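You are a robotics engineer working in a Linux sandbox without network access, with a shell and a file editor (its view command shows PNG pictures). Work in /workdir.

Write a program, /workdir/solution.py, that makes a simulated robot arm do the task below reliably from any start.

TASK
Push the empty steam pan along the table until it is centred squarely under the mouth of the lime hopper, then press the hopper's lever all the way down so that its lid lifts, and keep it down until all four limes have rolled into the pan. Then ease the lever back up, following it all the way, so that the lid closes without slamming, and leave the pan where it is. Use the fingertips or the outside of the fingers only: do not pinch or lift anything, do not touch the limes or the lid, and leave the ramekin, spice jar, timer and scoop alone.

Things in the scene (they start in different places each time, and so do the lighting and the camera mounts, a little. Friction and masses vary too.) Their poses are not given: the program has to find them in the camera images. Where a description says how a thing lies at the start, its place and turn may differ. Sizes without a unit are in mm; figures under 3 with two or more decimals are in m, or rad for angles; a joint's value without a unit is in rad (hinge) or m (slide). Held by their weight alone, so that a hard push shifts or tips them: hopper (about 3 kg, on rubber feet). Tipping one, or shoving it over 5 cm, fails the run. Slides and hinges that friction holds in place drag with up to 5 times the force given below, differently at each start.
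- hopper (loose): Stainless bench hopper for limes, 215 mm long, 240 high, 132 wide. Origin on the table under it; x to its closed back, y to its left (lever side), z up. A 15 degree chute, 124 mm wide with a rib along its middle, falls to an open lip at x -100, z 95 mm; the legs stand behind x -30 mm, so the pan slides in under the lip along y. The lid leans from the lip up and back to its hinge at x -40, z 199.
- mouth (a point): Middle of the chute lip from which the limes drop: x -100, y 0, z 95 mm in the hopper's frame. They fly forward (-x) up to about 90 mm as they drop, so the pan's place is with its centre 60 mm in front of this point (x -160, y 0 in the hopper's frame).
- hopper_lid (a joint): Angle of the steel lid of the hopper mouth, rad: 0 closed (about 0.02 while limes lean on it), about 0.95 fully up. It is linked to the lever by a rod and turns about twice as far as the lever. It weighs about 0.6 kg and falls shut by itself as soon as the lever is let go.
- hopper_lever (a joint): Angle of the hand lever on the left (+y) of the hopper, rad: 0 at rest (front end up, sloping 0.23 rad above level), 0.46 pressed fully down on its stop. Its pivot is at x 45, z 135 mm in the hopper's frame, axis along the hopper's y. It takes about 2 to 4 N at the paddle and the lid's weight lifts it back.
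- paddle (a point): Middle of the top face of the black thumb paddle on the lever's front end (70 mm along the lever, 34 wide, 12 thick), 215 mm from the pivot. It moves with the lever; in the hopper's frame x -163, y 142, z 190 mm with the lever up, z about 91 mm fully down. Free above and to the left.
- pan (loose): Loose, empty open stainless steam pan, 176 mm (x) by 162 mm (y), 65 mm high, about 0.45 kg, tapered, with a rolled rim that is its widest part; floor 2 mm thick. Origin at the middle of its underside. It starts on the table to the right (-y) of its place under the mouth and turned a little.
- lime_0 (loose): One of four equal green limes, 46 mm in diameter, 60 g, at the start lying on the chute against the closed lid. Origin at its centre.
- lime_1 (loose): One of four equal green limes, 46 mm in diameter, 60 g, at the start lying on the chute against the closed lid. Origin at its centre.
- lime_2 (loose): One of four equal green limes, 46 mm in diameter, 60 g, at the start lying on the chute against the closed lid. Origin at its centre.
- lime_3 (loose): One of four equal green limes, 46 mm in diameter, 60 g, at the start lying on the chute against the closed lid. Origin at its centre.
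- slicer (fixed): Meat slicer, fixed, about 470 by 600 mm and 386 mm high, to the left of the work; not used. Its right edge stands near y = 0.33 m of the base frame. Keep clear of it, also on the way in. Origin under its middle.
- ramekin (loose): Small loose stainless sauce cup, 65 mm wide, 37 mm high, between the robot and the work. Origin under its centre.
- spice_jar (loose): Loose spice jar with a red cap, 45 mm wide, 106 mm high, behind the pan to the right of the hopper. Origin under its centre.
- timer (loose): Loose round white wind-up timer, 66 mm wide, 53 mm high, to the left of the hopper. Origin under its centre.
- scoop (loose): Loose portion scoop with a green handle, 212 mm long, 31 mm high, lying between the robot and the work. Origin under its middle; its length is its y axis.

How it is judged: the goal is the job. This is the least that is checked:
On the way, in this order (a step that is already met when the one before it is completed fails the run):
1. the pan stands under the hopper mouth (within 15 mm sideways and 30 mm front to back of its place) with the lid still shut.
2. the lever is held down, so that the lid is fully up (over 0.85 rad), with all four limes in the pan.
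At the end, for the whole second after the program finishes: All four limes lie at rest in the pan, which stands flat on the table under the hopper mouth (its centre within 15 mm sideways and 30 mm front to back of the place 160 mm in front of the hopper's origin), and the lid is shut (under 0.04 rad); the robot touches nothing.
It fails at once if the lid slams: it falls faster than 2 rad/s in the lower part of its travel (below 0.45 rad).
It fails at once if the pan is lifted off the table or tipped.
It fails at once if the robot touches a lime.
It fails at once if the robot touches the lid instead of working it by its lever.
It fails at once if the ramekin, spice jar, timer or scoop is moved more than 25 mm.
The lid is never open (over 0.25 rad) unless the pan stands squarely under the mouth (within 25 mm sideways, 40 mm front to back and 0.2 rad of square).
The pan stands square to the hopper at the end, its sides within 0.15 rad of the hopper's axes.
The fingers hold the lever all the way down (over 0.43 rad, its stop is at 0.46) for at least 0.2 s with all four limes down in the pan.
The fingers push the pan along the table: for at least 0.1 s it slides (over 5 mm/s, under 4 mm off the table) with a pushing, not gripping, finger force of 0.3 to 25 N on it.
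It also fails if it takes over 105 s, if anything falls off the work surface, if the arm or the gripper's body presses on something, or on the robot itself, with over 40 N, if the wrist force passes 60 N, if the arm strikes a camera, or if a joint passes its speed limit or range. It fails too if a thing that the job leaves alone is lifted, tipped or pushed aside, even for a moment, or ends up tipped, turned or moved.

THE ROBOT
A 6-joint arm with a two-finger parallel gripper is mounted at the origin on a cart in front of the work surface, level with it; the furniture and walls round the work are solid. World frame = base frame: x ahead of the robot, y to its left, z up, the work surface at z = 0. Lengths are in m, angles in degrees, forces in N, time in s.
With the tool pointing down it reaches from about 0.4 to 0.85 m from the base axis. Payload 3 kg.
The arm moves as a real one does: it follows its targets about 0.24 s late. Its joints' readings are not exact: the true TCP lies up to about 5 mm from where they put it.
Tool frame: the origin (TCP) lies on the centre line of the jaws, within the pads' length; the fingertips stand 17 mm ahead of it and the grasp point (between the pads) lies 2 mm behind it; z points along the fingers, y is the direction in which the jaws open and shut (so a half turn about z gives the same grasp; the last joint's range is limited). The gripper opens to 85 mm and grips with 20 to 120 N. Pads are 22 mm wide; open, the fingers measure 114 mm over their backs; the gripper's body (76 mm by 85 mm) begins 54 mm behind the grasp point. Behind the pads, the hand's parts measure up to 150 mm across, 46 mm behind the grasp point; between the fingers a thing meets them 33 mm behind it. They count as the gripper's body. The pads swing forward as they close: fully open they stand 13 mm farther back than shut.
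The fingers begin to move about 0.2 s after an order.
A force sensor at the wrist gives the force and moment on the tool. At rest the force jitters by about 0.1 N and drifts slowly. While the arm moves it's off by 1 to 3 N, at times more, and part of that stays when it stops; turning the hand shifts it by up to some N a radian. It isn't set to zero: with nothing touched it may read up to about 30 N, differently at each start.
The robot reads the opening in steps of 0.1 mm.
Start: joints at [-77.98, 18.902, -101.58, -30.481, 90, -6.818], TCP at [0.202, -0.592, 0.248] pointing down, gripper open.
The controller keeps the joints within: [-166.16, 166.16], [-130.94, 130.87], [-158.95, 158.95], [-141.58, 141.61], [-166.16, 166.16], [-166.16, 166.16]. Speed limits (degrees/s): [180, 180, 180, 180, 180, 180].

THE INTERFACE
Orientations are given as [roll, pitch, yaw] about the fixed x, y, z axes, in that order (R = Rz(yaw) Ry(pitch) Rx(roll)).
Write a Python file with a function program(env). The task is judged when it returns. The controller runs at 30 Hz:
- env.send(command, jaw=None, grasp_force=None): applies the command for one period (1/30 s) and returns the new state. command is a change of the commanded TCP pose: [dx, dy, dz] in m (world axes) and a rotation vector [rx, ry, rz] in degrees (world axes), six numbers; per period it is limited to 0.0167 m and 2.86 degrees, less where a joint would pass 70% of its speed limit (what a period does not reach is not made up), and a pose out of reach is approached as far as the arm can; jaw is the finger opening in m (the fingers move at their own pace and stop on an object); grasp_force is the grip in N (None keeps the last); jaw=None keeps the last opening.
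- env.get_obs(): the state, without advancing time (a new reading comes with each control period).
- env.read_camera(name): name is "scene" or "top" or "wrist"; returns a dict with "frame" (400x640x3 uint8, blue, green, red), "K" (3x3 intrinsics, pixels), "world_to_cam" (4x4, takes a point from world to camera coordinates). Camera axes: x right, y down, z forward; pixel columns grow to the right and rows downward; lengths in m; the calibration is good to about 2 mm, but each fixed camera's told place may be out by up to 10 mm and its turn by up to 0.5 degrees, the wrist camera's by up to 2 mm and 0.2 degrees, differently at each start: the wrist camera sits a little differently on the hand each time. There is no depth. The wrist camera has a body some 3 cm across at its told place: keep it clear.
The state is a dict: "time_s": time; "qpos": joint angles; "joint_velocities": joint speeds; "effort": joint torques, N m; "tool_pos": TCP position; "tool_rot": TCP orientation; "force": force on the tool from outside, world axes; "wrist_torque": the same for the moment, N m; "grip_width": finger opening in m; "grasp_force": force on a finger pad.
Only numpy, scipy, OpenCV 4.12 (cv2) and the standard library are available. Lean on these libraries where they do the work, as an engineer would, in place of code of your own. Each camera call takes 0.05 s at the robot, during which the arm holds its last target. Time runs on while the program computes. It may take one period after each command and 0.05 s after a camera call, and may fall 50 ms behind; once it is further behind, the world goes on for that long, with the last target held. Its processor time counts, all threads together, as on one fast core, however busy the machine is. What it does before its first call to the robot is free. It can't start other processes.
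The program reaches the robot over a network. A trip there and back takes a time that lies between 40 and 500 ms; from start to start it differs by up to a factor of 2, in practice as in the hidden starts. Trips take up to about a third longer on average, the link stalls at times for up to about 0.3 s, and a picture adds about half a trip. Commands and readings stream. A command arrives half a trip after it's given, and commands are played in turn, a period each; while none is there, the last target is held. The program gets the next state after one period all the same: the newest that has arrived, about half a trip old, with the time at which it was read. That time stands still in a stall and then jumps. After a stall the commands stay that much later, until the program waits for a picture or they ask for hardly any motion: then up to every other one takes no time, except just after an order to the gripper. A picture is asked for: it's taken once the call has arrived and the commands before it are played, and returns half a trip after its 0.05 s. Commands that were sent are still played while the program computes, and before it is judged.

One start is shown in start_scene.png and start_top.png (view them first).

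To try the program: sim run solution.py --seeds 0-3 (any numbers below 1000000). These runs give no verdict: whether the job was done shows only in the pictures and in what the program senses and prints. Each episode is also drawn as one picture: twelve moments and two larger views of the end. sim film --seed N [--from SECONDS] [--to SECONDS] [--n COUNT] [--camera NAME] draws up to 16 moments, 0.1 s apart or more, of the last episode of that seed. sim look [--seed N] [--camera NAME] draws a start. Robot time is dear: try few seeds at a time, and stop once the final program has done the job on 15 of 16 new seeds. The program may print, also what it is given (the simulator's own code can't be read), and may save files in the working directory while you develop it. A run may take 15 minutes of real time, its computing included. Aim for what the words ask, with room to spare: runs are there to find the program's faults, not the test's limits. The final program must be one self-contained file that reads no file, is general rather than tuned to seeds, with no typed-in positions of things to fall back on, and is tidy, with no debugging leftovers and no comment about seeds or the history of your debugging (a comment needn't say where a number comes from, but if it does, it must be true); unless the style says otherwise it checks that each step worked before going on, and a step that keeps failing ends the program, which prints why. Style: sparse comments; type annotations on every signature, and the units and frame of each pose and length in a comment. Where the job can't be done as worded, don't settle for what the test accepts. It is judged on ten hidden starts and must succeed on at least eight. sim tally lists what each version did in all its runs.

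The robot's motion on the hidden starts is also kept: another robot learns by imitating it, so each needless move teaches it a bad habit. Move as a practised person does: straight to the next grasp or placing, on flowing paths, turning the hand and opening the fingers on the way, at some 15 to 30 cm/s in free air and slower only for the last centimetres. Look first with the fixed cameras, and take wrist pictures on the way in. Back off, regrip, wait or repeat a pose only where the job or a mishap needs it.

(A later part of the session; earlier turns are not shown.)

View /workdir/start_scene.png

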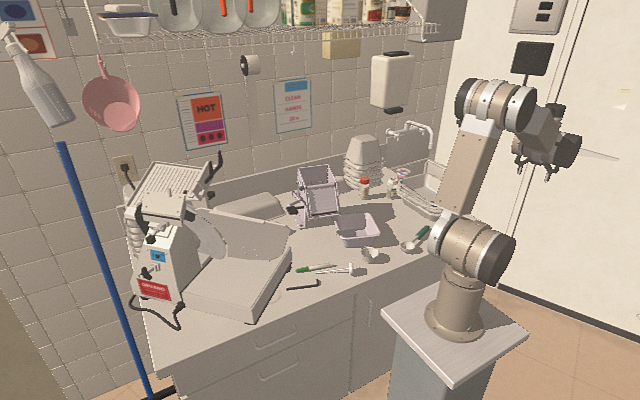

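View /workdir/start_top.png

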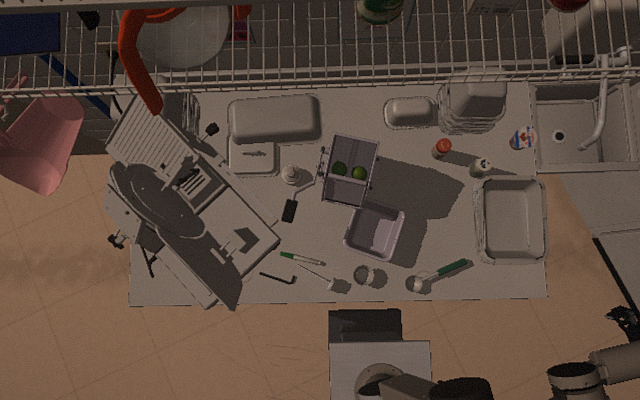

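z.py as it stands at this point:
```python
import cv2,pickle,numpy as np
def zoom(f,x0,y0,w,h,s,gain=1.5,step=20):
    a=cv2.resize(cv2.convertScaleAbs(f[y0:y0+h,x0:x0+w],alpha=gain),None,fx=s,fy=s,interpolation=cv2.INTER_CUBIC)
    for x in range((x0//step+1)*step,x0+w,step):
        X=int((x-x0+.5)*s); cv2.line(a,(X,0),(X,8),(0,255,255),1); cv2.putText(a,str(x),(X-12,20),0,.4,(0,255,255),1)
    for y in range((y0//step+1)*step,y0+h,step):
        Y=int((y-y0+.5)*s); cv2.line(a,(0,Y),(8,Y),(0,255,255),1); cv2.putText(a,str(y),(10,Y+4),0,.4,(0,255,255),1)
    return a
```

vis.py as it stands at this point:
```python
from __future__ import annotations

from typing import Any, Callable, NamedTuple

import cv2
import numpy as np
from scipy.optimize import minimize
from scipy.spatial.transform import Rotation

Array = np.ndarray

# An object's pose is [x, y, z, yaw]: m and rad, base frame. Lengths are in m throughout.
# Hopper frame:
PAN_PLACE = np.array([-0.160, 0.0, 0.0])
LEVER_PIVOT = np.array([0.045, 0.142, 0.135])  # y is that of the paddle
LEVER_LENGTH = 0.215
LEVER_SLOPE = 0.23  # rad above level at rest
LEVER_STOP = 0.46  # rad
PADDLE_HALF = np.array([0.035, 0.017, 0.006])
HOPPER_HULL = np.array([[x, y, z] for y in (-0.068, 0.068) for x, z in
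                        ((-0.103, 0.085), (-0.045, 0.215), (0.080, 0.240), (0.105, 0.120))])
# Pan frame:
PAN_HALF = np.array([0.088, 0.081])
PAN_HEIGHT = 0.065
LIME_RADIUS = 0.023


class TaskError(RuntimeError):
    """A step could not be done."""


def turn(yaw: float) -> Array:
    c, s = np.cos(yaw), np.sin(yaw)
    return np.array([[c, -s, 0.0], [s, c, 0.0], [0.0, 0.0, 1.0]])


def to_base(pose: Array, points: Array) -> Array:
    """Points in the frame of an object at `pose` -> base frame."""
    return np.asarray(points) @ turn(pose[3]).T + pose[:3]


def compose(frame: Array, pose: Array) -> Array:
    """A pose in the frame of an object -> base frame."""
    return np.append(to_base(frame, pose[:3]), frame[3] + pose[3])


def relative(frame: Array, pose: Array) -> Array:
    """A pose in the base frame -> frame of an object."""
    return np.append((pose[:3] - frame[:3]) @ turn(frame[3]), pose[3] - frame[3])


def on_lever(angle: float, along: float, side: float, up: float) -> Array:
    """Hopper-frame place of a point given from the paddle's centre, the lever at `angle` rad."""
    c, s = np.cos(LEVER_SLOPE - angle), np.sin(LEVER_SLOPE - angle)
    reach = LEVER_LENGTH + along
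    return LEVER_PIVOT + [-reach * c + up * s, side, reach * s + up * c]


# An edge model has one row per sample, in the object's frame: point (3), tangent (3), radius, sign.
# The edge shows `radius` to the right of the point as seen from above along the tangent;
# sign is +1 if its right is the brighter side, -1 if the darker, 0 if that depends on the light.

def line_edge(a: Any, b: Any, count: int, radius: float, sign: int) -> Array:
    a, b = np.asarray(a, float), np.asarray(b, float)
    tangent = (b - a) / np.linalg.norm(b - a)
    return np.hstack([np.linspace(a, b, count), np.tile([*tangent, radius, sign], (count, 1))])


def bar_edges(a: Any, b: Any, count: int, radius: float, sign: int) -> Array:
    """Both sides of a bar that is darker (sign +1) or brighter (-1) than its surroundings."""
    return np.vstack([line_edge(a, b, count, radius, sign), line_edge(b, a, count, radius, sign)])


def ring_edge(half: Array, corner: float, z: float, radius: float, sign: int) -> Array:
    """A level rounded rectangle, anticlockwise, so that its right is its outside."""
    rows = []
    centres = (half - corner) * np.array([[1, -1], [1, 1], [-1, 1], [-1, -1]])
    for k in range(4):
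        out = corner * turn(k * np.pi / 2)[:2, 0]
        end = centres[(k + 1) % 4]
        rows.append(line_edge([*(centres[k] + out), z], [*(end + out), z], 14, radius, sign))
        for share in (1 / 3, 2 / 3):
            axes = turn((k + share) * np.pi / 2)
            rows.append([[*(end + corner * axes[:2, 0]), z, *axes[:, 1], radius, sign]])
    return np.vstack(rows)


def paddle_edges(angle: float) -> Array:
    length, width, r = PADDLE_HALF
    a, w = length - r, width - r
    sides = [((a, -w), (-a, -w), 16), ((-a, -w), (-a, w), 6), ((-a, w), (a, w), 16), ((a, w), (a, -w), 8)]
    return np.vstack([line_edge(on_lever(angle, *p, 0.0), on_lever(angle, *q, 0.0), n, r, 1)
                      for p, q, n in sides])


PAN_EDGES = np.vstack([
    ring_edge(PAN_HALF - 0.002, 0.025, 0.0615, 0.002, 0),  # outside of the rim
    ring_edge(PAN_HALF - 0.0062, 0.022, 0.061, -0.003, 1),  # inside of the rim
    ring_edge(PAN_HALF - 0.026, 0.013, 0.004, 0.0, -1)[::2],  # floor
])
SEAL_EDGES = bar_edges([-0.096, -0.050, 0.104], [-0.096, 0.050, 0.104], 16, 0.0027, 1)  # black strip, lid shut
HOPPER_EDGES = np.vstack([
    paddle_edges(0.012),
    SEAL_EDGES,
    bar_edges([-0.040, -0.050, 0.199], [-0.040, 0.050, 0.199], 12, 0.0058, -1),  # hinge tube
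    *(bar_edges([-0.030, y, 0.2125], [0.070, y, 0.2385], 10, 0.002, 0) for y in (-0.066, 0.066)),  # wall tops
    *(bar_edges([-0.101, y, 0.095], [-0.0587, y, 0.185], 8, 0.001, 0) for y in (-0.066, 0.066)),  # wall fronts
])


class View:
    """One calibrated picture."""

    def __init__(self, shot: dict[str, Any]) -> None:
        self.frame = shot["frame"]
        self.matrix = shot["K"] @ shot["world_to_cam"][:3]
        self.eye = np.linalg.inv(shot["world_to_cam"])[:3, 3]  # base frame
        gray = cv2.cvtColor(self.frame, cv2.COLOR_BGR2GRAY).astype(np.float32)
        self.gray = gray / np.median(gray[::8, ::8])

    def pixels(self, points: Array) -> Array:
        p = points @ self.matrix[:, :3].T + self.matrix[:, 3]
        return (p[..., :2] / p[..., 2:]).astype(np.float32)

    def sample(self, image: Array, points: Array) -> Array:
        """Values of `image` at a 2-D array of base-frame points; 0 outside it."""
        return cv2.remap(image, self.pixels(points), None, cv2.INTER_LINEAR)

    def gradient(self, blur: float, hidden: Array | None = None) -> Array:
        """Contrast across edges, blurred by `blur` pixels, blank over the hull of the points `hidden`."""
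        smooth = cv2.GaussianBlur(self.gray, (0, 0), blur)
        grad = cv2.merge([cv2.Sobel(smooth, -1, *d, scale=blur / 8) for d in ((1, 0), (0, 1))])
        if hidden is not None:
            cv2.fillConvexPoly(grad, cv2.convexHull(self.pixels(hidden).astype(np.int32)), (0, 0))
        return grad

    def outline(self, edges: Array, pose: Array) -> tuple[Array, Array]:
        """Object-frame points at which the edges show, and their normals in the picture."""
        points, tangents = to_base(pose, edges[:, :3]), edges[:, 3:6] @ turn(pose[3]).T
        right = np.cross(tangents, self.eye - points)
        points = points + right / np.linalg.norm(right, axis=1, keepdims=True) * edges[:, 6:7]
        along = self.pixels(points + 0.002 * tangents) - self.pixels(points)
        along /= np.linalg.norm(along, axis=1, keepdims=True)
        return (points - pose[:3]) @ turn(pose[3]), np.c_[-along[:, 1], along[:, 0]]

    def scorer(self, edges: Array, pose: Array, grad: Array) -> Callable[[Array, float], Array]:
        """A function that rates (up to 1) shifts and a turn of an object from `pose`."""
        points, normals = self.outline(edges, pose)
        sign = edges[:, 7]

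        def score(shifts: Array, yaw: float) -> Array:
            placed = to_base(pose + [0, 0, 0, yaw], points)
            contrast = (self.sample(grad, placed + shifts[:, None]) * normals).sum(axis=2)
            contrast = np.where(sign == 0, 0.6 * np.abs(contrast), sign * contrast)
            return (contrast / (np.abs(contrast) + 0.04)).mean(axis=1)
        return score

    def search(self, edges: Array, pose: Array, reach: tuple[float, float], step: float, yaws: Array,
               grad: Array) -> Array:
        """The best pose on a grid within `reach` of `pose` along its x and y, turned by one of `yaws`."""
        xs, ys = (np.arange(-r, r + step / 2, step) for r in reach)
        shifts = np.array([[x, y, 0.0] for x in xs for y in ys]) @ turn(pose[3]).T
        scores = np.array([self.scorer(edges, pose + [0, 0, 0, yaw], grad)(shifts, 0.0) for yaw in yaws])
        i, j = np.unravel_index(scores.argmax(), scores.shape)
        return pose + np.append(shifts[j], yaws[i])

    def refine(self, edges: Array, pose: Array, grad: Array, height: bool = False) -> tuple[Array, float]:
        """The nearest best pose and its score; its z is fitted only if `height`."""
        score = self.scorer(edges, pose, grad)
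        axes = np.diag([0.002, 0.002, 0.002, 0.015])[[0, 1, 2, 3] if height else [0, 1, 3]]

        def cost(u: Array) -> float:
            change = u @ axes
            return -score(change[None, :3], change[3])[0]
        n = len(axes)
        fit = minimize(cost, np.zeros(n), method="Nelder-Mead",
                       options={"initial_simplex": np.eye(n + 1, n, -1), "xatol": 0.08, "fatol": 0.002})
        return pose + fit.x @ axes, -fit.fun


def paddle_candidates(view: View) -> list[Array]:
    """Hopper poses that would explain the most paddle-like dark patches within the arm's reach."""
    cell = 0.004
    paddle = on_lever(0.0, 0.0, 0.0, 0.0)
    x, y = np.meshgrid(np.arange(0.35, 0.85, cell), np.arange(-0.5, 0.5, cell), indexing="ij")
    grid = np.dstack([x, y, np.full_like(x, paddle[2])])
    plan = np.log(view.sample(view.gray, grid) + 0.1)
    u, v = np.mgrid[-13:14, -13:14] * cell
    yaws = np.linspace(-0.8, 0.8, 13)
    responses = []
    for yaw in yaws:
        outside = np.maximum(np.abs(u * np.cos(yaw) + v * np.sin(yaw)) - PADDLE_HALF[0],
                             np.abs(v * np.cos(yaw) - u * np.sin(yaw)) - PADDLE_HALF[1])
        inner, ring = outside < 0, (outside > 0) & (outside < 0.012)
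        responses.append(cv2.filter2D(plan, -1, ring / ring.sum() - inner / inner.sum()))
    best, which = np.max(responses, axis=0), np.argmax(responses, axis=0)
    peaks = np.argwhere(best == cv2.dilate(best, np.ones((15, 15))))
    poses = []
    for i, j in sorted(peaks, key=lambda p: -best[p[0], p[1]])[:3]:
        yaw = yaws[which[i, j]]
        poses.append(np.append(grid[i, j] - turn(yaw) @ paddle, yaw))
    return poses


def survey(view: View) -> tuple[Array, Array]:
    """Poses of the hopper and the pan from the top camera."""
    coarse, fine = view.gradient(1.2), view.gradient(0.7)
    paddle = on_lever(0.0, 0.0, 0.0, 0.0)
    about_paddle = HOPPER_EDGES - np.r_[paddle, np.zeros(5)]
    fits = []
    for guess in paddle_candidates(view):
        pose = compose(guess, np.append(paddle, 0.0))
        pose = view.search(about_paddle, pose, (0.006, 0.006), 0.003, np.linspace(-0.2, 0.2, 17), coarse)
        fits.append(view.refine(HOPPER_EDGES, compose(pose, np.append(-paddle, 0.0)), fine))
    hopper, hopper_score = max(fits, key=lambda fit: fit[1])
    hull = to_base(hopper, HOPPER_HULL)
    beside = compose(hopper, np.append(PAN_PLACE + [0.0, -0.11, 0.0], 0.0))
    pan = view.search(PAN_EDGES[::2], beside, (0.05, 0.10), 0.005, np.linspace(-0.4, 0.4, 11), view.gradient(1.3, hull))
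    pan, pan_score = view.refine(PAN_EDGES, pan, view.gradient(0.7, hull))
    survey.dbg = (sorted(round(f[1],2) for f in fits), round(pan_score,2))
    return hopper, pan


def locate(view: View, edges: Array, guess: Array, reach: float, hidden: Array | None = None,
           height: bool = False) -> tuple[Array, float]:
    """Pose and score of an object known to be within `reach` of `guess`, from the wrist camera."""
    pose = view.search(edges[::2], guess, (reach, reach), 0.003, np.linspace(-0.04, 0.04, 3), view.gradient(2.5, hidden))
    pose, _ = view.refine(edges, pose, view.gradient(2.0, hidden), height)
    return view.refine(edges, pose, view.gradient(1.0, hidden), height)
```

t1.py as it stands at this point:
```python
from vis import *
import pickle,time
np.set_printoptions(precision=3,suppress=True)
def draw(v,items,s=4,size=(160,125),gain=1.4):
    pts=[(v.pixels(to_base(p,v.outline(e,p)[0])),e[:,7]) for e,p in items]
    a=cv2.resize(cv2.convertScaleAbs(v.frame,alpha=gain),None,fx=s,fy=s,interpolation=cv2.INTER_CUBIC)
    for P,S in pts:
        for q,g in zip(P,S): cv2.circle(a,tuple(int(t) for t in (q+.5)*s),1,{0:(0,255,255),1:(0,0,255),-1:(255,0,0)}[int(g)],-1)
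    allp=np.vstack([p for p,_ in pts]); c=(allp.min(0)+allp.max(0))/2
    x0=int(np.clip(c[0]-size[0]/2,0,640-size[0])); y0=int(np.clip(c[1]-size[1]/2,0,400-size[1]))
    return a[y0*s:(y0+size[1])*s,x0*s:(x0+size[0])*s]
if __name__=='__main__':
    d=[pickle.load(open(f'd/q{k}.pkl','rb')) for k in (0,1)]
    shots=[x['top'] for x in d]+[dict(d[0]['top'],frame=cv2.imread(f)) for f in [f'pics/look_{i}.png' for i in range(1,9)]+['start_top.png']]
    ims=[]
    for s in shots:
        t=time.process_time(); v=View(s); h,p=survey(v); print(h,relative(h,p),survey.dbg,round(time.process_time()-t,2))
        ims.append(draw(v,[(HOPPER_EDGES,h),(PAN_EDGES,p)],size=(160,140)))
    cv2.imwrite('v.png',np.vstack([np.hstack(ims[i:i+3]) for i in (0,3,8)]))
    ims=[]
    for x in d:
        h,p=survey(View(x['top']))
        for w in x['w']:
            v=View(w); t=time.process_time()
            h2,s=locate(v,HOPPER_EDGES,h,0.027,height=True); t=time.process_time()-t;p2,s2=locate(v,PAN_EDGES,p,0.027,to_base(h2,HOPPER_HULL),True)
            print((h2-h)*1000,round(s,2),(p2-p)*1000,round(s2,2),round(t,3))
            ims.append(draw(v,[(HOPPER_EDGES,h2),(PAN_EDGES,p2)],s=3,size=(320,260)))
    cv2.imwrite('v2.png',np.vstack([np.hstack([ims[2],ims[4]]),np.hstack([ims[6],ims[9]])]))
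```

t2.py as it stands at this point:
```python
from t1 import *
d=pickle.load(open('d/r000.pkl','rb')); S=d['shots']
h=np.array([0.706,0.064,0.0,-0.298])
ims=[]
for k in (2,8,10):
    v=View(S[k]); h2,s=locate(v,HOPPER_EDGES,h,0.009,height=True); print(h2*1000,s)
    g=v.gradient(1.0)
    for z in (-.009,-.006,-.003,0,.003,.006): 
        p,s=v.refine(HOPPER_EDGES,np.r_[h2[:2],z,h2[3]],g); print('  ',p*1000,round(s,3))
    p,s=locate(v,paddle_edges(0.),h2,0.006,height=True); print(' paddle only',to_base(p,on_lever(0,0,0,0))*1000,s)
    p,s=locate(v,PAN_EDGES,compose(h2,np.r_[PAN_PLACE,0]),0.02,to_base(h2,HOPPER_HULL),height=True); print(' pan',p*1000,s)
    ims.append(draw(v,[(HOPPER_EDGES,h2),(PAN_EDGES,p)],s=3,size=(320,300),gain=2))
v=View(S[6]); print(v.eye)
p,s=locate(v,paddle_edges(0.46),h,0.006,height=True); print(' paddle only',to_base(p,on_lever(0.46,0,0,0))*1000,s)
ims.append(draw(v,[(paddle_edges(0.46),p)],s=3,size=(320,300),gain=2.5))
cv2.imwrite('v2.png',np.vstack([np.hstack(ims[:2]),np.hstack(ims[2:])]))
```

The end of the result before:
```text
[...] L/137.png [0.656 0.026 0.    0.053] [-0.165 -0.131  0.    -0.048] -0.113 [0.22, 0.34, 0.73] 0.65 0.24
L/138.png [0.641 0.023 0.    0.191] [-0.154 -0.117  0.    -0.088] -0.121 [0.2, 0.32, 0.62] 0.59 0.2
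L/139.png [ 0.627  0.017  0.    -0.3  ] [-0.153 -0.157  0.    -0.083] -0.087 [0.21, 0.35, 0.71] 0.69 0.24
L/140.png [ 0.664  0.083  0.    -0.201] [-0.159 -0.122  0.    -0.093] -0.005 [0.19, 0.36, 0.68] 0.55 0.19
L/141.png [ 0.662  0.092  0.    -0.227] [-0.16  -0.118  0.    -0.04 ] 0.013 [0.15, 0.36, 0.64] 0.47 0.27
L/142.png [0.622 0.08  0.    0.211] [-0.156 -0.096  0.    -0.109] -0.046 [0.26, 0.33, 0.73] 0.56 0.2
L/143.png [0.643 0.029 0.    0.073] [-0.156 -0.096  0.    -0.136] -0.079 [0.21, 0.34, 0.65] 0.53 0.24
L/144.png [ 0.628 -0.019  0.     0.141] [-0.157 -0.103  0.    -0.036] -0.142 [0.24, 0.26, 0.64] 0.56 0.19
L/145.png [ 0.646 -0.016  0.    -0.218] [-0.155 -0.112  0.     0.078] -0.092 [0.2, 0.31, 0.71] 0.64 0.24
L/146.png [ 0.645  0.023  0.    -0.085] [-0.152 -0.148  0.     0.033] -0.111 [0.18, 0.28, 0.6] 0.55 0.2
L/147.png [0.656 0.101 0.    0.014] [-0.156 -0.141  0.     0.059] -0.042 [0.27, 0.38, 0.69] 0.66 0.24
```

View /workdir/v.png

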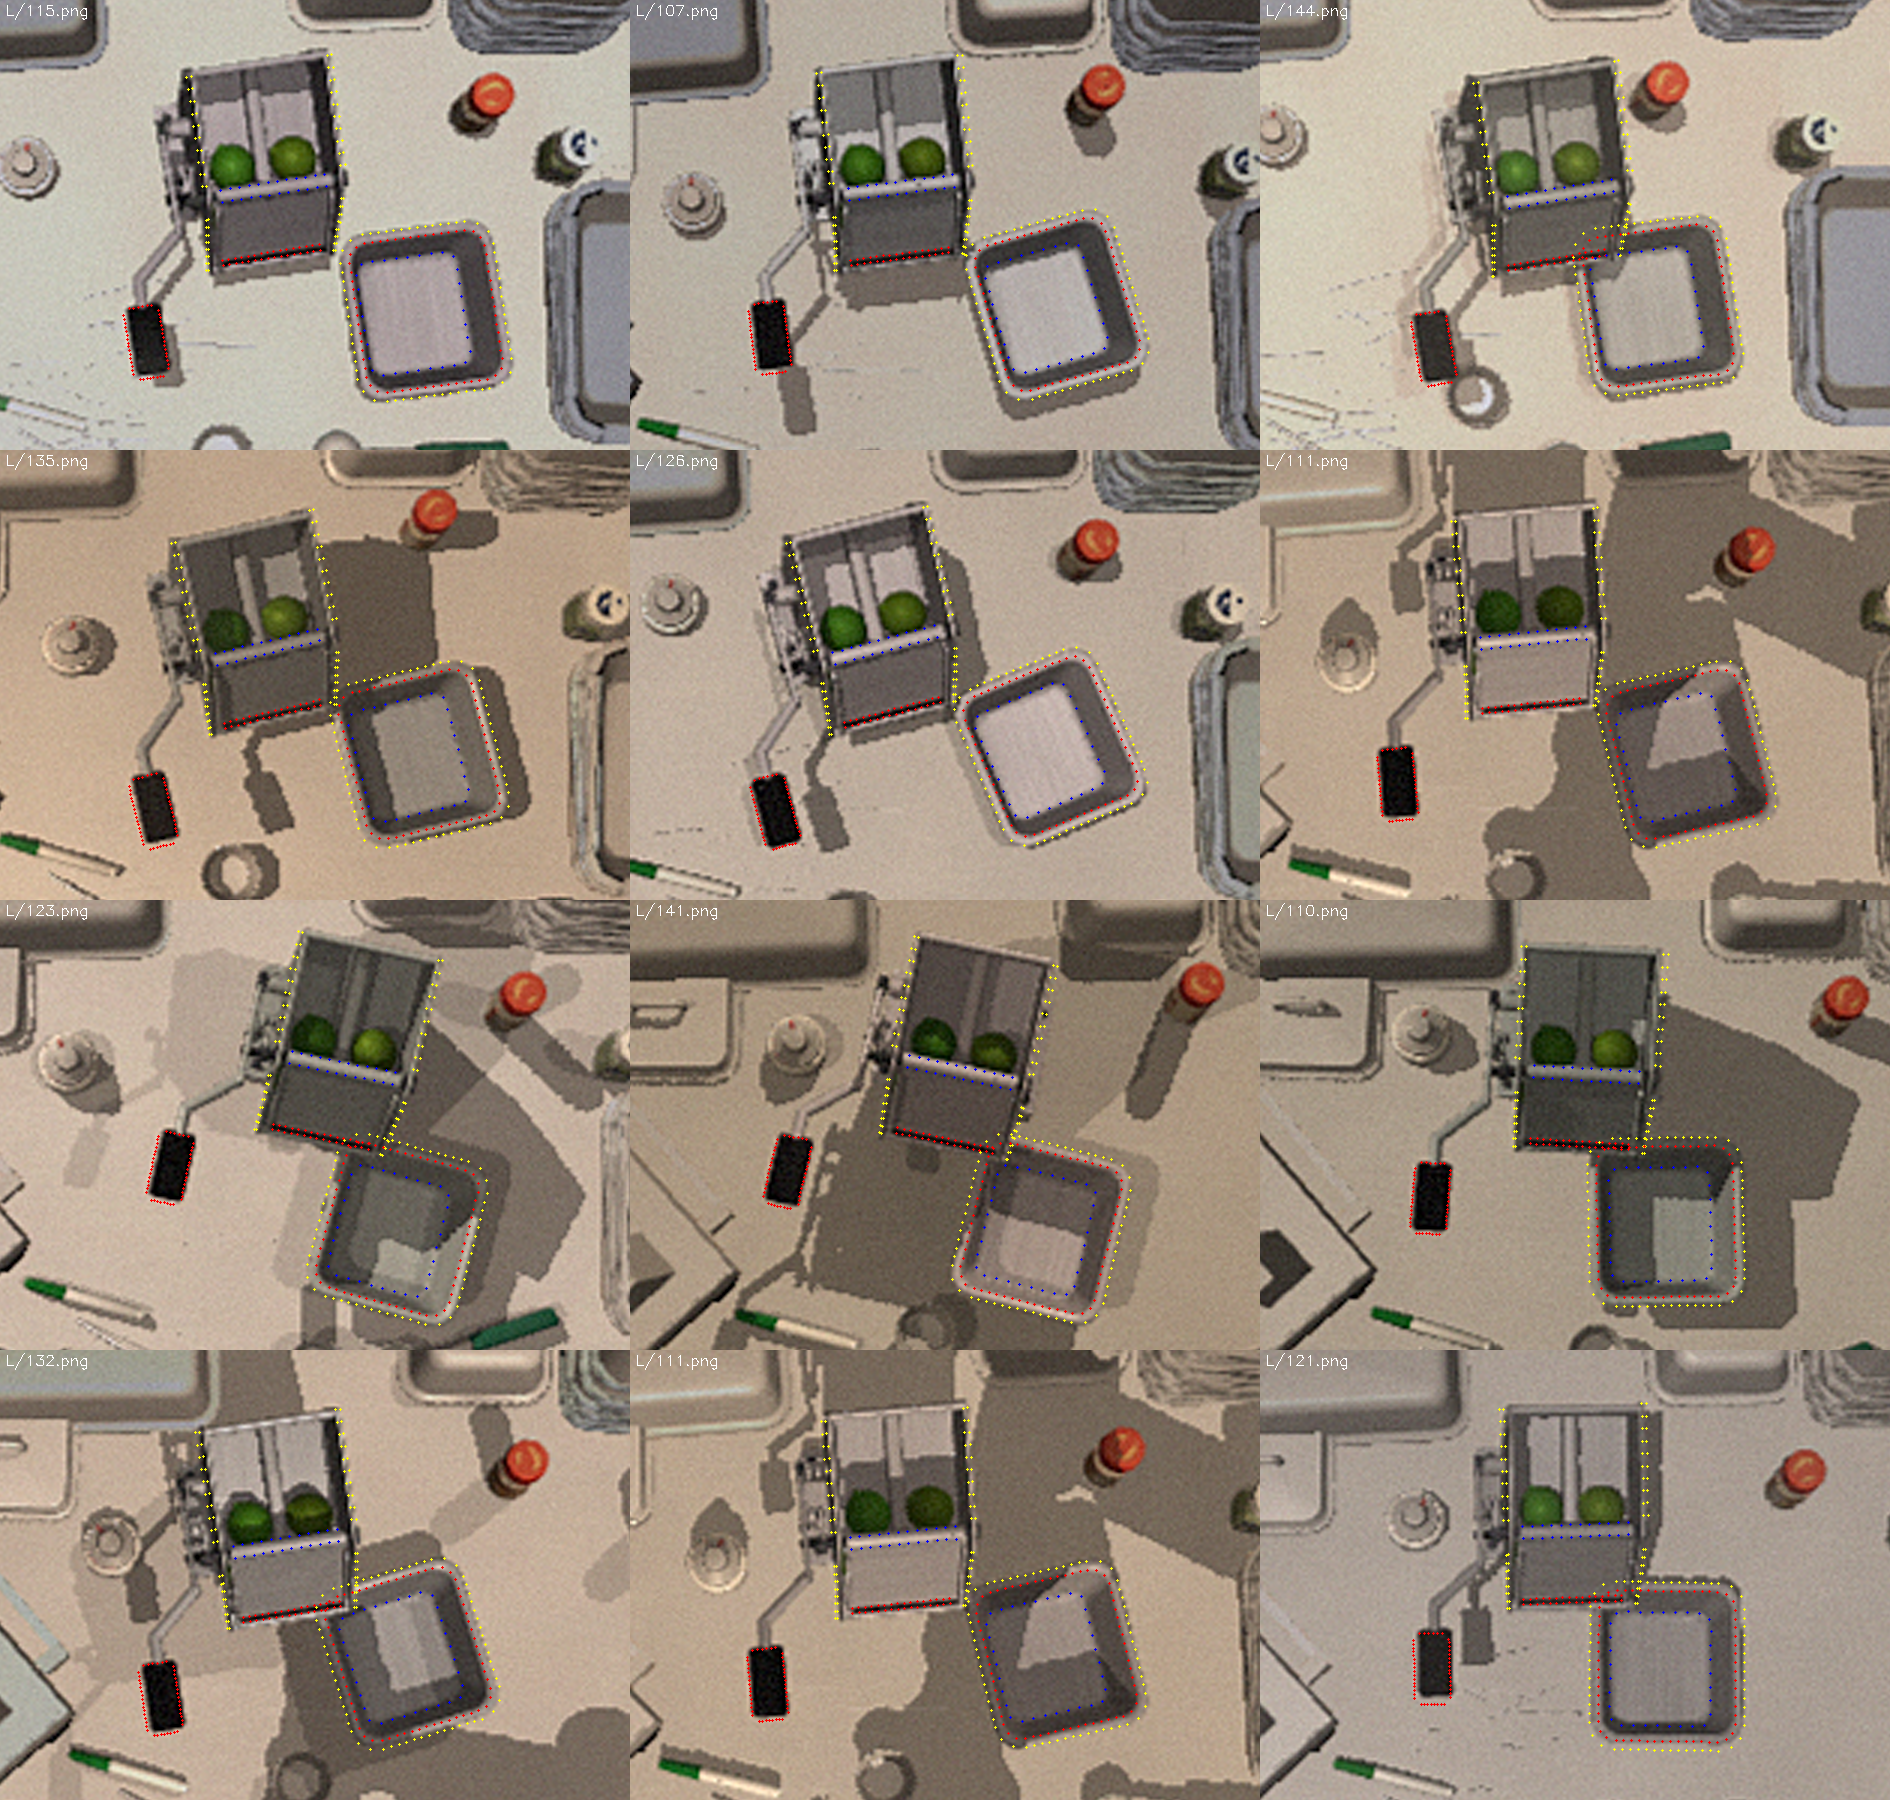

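```bash
cd /workdir; cat > t4.py <<'E'
from t1 import *
import glob
ref=pickle.load(open('d/q0.pkl','rb'))['top']; out=[]
for f in sorted(glob.glob('L/*.png')):
    v=View(dict(ref,frame=cv2.imread(f))); h,p=survey(v)
    x,y=np.meshgrid(np.arange(-.12,-.36,-.00125),np.arange(.15,-.25,-.00125),indexing='ij')
    im=cv2.convertScaleAbs(v.sample(v.frame,to_base(h,np.dstack([x,y,x*0+.037]))),alpha=1.4)
    P=ring_edge(PAN_HALF-.015,.02,0,0,0)[:,:3]+PAN_PLACE
    cv2.polylines(im,[np.c_[(.15-P[:,1])/.00125,(-.12-P[:,0])/.00125].astype(np.int32)],True,(0,0,255))
    cv2.putText(im,f[2:5],(5,15),0,.5,(255,255,255)); out.append(im)
cv2.imwrite('v.png',np.vstack([np.hstack(out[i:i+6]) for i in range(0,48,6)]))
E
python3 t4.py
```

View /workdir/v.png

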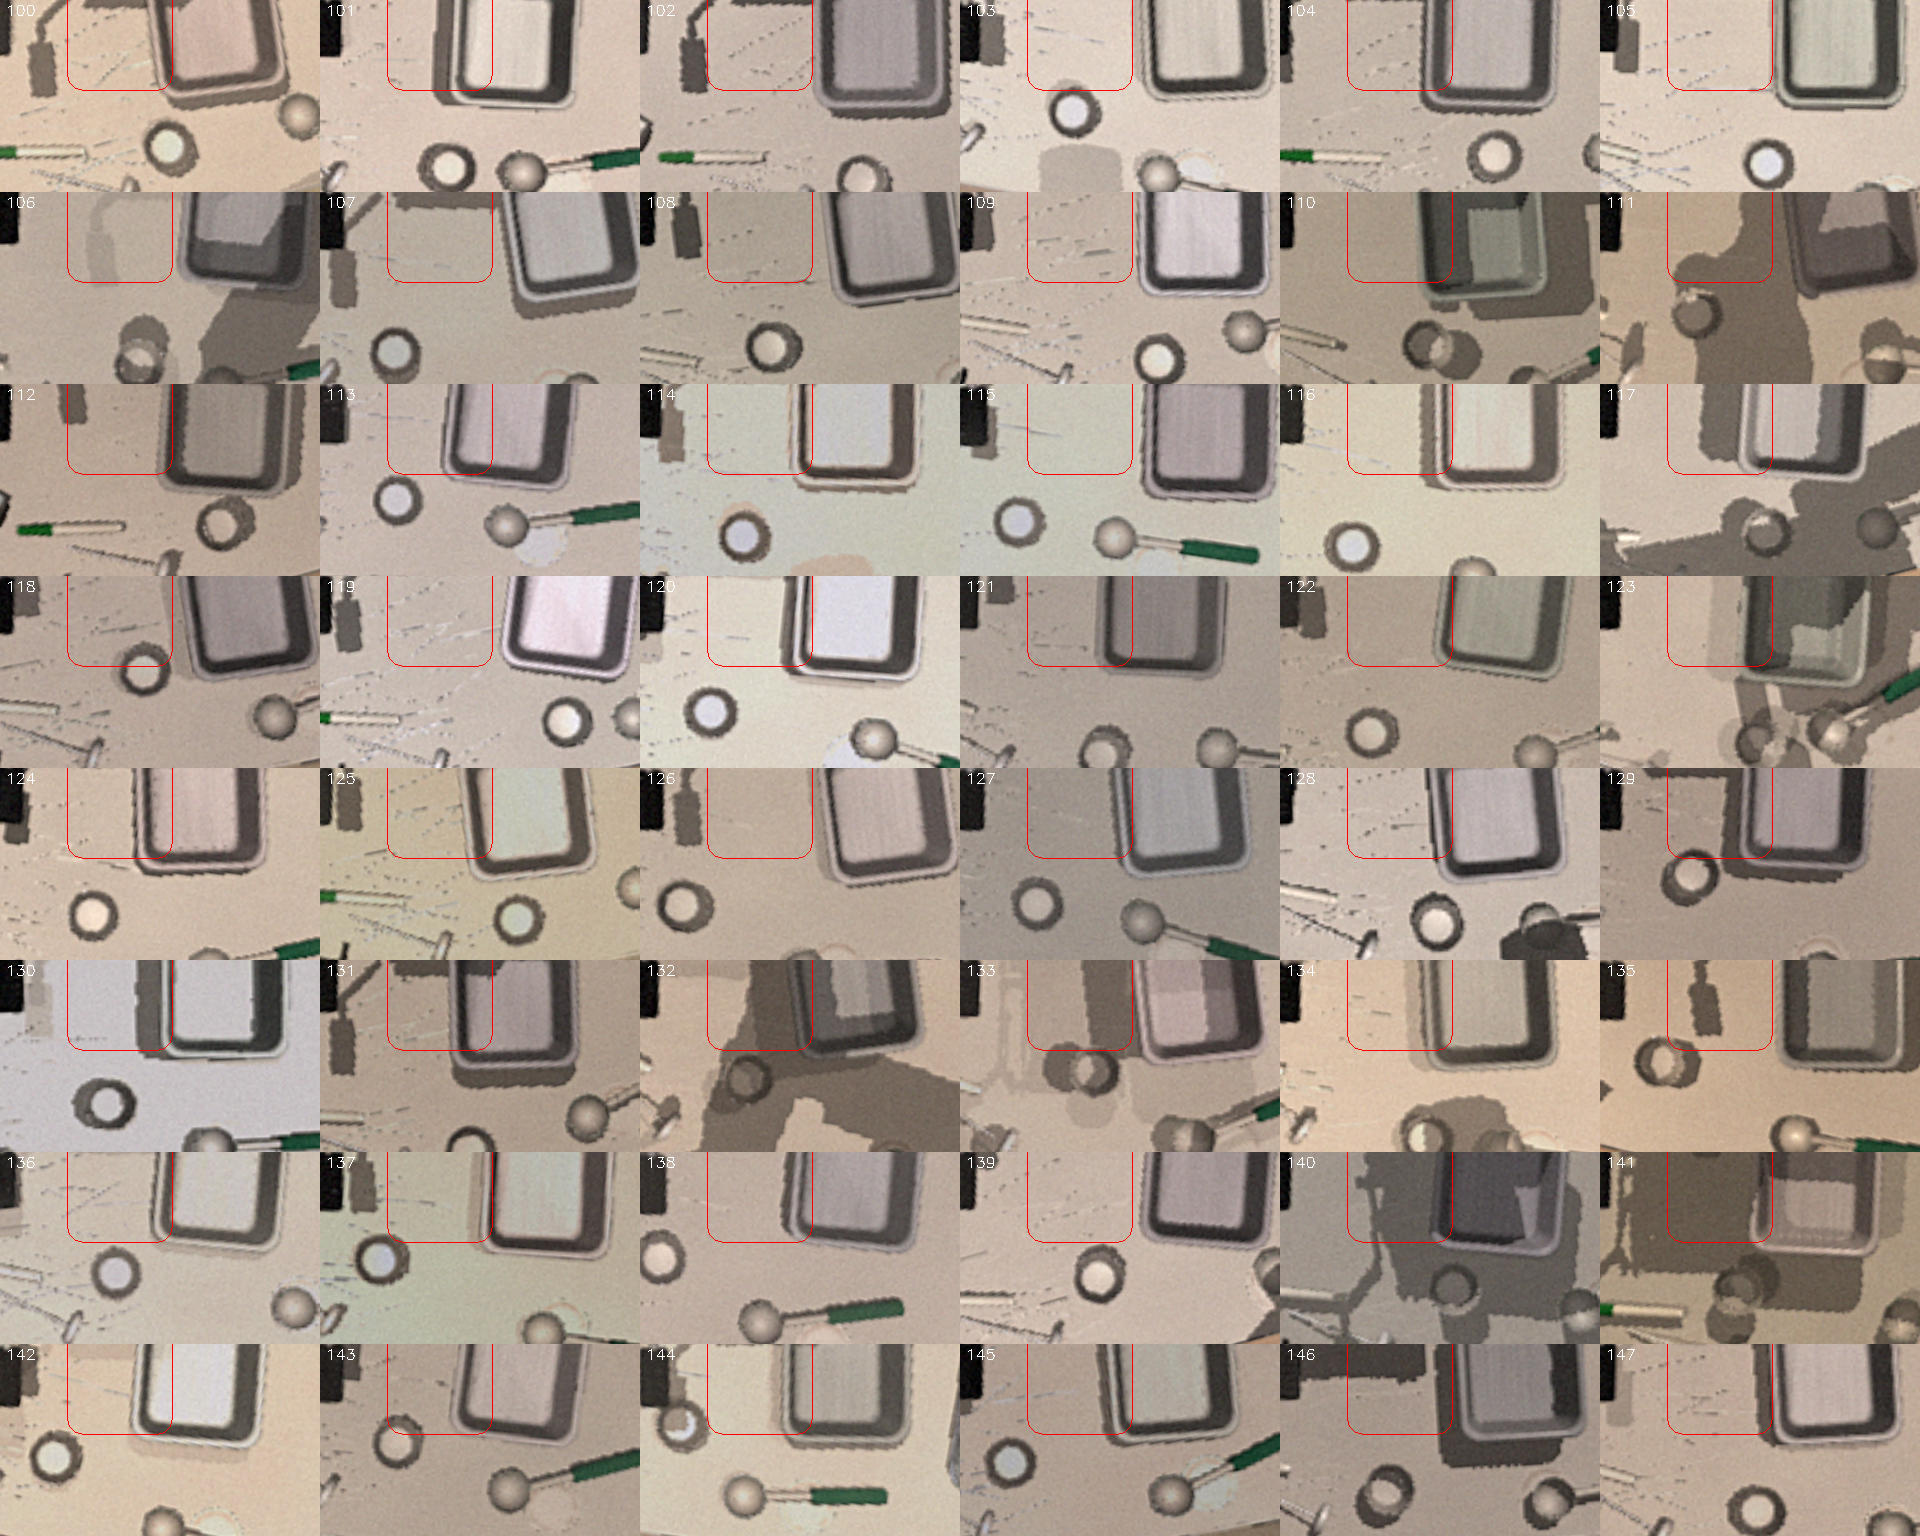

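```bash
cd /workdir; cat >> vis.py <<'E'
E
python3 - <<'E'
s=open('vis.py').read()
s=s.replace("def paddle_edges","""def circle_edge(size: float, z: float, count: int, sign: int) -> Array:
    \"\"\"A level circle of radius `size`, anticlockwise.\"\"\"
    axes = [turn(angle) for angle in np.linspace(0, 2 * np.pi, count, endpoint=False)]
    return np.array([[*(size * a[:2, 0]), z, *a[:, 1], 0.0, sign] for a in axes])


def paddle_edges""")
s=s.replace("SEAL_EDGES = ","""RAMEKIN_EDGES = np.vstack([
    circle_edge(RAMEKIN_RADIUS, 0.036, 24, 0),  # outside of the rim
    circle_edge(0.028, 0.036, 24, 1),  # inside of the rim
    circle_edge(0.019, 0.003, 24, -1),  # floor
])
SEAL_EDGES = """)
s=s.replace("LIME_RADIUS = 0.023","LIME_RADIUS = 0.023\nRAMEKIN_RADIUS = 0.0325")
open('vis.py','w').write(s)
E
cat > t5.py <<'E'
from t1 import *
import glob
ref=pickle.load(open('d/q0.pkl','rb'))['top']; out=[]; J=[]
for f in sorted(glob.glob('L/*.png'))+['start_top.png']+[f'pics/look_{i}.png' for i in range(1,8)]:
    v=View(dict(ref,frame=cv2.imread(f))); h,p=survey(v)
    g=v.gradient(.7,to_base(p,ring_edge(PAN_HALF,.025,.062,0,0)[:,:3]))
    r=v.search(RAMEKIN_EDGES,compose(h,np.array([-.28,-.02,0,0])),(.09,.17),.003,np.zeros(1),g); r,s=v.refine(RAMEKIN_EDGES,r,g)
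    im=draw(v,[(RAMEKIN_EDGES,r)],s=6,size=(40,40)); cv2.putText(im,f[-7:-4]+' %.2f'%s,(5,15),0,.5,(255,255,255)); out.append(im)
    x,y=np.meshgrid(np.arange(0,.4,.002),np.arange(0,-.3,-.002),indexing='ij')
    m=v.sample(v.frame,to_base(p,np.dstack([x,y,x*0+.1]))).astype(float); m=cv2.blur((m[...,2]>2.2*m[...,1]).astype(float),(21,21)); i=m.argmax(); J.append((round(x.flat[i],3),round(y.flat[i],3),f))
print(sorted(J)[:10])
cv2.imwrite('v.png',np.vstack([np.hstack(out[i:i+8]) for i in range(0,56,8)]))
from z import zoom
d=pickle.load(open('d/q0.pkl','rb'));cv2.imwrite('v2.png',np.hstack([zoom(d['w'][1]['frame'],225,20,100,100,6),zoom(pickle.load(open('d/r000.pkl','rb'))['shots'][1]['frame'],120,100,100,100,6)]))
E
python3 t5.py
```

View /workdir/v.png

View /workdir/v2.png

```text
[(np.float64(0.148), np.float64(-0.168), 'L/116.png'), (np.float64(0.152), np.float64(-0.17), 'L/132.png'), (np.float64(0.154), np.float64(-0.152), 'pics/look_7.png'), (np.float64(0.16), np.float64(-0.16), 'L/114.png'), (np.float64(0.162), np.float64(-0.058), 'L/138.png'), (np.float64(0.17), np.float64(-0.15), 'L/124.png'), (np.float64(0.17), np.float64(-0.148), 'L/105.png'), (np.float64(0.174), np.float64(-0.12), 'L/126.png'), (np.float64(0.176), np.float64(-0.056), 'L/106.png'), (np.float64(0.184), np.float64(-0.154), 'L/134.png')]
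```

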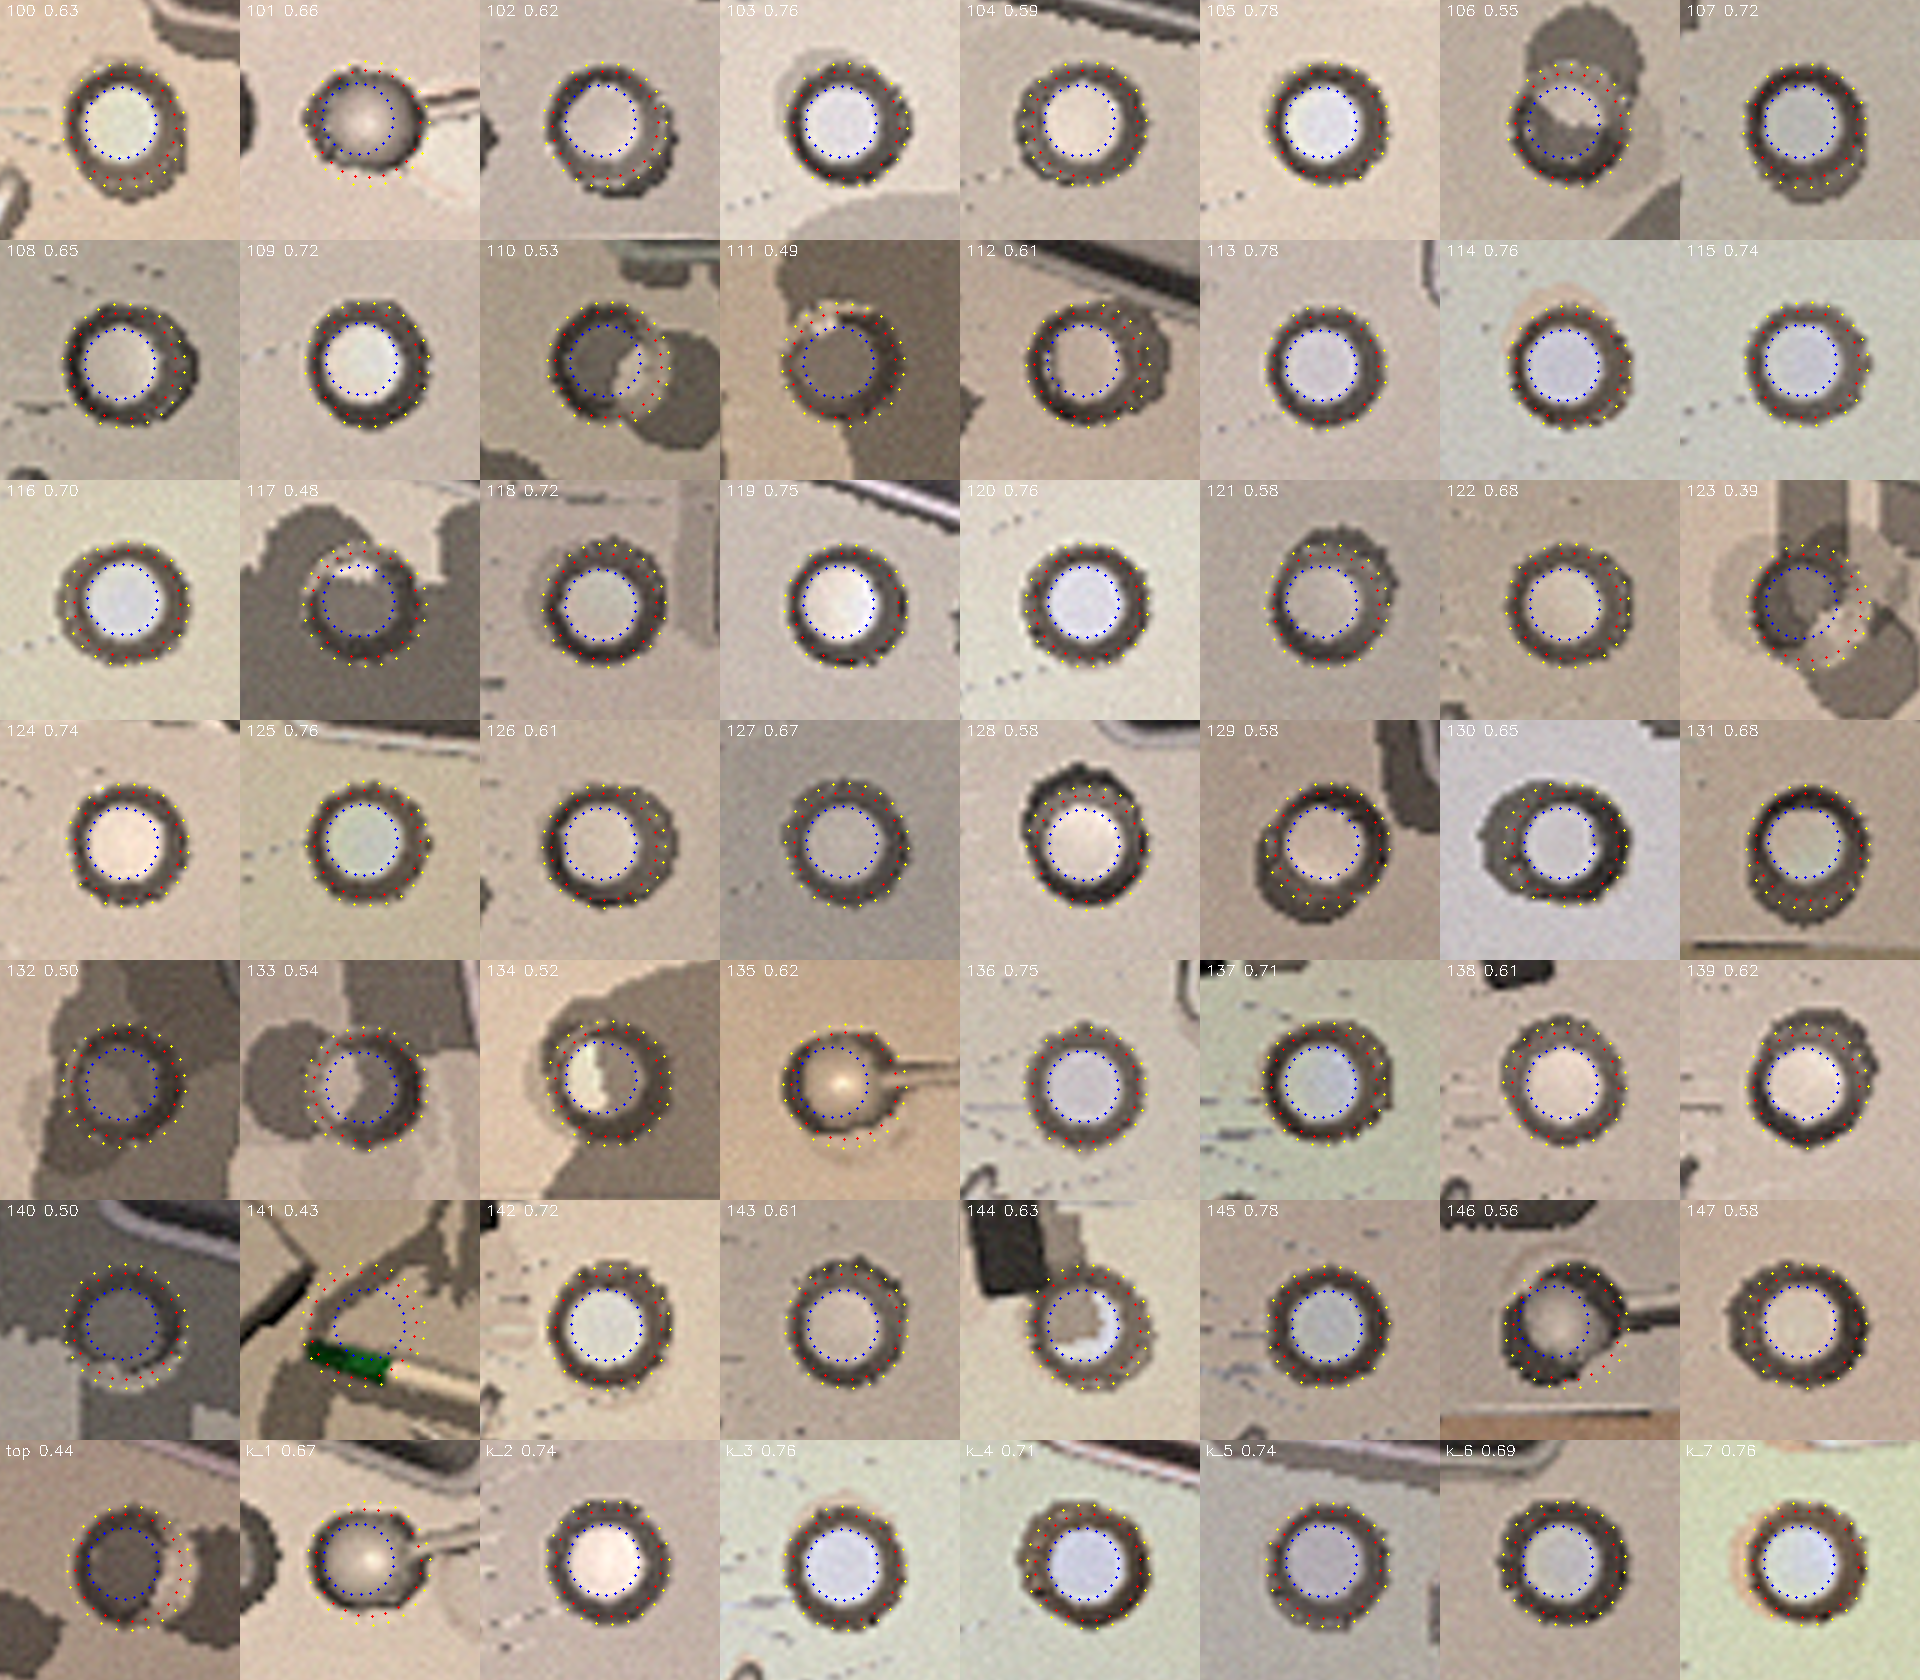

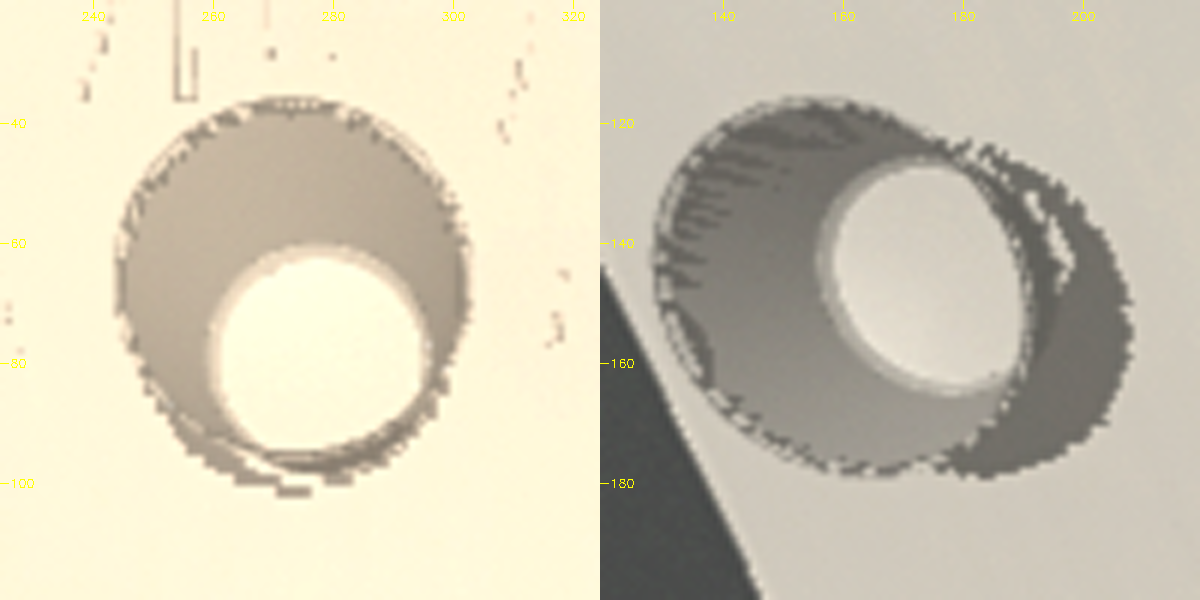

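```bash
cd /workdir; python3 - <<'E'
s=open('vis.py').read()
s=s.replace("""    circle_edge(RAMEKIN_RADIUS, 0.036, 24, 0),  # outside of the rim
    circle_edge(0.028, 0.036, 24, 1),  # inside of the rim
    circle_edge(0.019, 0.003, 24, -1),  # floor
""","""    circle_edge(0.0310, 0.036, 32, 1),  # rim
    circle_edge(0.0205, 0.003, 32, -1),  # floor
""")
s+='''

def find_ramekin(view: View, hopper: Array, pan: Array) -> tuple[Array, float]:
    grad = view.gradient(0.7, to_base(pan, PAN_EDGES[:, :3]))
    strip = compose(hopper, np.array([-0.250, -0.020, 0.0, 0.0]))
    pose = view.search(RAMEKIN_EDGES, strip, (0.045, 0.135), 0.003, np.zeros(1), grad)
    pose, score = view.refine(RAMEKIN_EDGES, pose, grad)
    return relative(hopper, pose), score
'''
open('vis.py','w').write(s)
E
cat > t6.py <<'E'
from t1 import *
import glob
ref=pickle.load(open('d/q0.pkl','rb'))['top']; out=[]
for f in sorted(glob.glob('L/*.png'))+['start_top.png']+[f'pics/look_{i}.png' for i in range(1,8)]:
    v=View(dict(ref,frame=cv2.imread(f))); h,p=survey(v); r,s=find_ramekin(v,h,p); out.append((round(s,2),f,r[:2]*1000))
for o in sorted(out,key=lambda o:o[0]): print(*o)
E
python3 t6.py
```

```text
0.13 L/106.png [-279.988    5.449]
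0.15 L/121.png [-293.936  -47.701]
0.16 L/134.png [-279.197 -124.918]
0.17 start_top.png [-277.514   27.002]
0.18 L/109.png [-288.629  -80.674]
0.19 L/116.png [-226.779  -63.915]
0.2 L/101.png [-225.053  -21.755]
0.2 L/125.png [-249.968   90.068]
0.2 L/138.png [-294.277 -137.736]
0.2 pics/look_2.png [-224.603  -71.303]
0.21 L/105.png [-291.513  -29.143]
0.21 L/107.png [-243.586 -121.456]
0.21 L/108.png [-268.192   -0.215]
0.21 L/110.png [-280.021  -81.259]
0.22 L/122.png [-214.231  104.738]
0.22 L/131.png [-236.671  106.566]
0.22 L/147.png [-224.109  -87.82 ]
0.22 pics/look_4.png [-265.319  -65.697]
0.23 L/102.png [-294.717  102.424]
0.23 L/117.png [-291.861  -35.744]
0.23 L/123.png [-278.972  -33.939]
0.23 L/128.png [-280.45  -151.987]
0.24 L/114.png [-225.818  -66.515]
0.24 pics/look_3.png [-220.692  -79.312]
0.25 L/119.png [-261.457 -137.375]
0.25 L/141.png [-280.247  -37.95 ]
0.27 L/100.png [-272.678  -98.231]
0.29 pics/look_6.png [-274.924  117.136]
0.31 L/104.png [-232.824  -54.58 ]
0.33 L/124.png [-226.69   -45.714]
0.48 L/140.png [-287.309  -67.01 ]
0.49 L/111.png [-275.439   27.916]
0.5 L/146.png [-300.864   12.322]
0.51 L/135.png [-249.657   61.137]
0.55 L/133.png [-259.504  -18.987]
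0.6 L/132.png [-269.38    14.307]
0.65 L/129.png [-253.958   32.947]
0.66 L/139.png [-280.483  -23.089]
0.69 pics/look_1.png [-298.109 -126.945]
0.7 L/112.png [-298.523 -127.198]
0.72 L/144.png [-221.273   97.305]
0.75 L/126.png [-292.786   94.888]
0.77 L/130.png [-300.748   12.661]
0.77 L/143.png [-242.352   52.459]
0.79 L/127.png [-290.781   52.646]
0.82 L/118.png [-237.999  -30.939]
0.82 L/136.png [-272.095    5.263]
0.82 L/137.png [-255.067   73.391]
0.82 L/142.png [-262.822   81.095]
0.82 pics/look_5.png [-296.726 -105.492]
0.83 L/115.png [-293.019   76.351]
0.84 L/103.png [-261.283    7.496]
0.84 L/120.png [-290.454   61.169]
0.84 pics/look_7.png [-295.341  -48.542]
0.85 L/113.png [-265.79    52.821]
0.85 L/145.png [-268.595   86.826]
```

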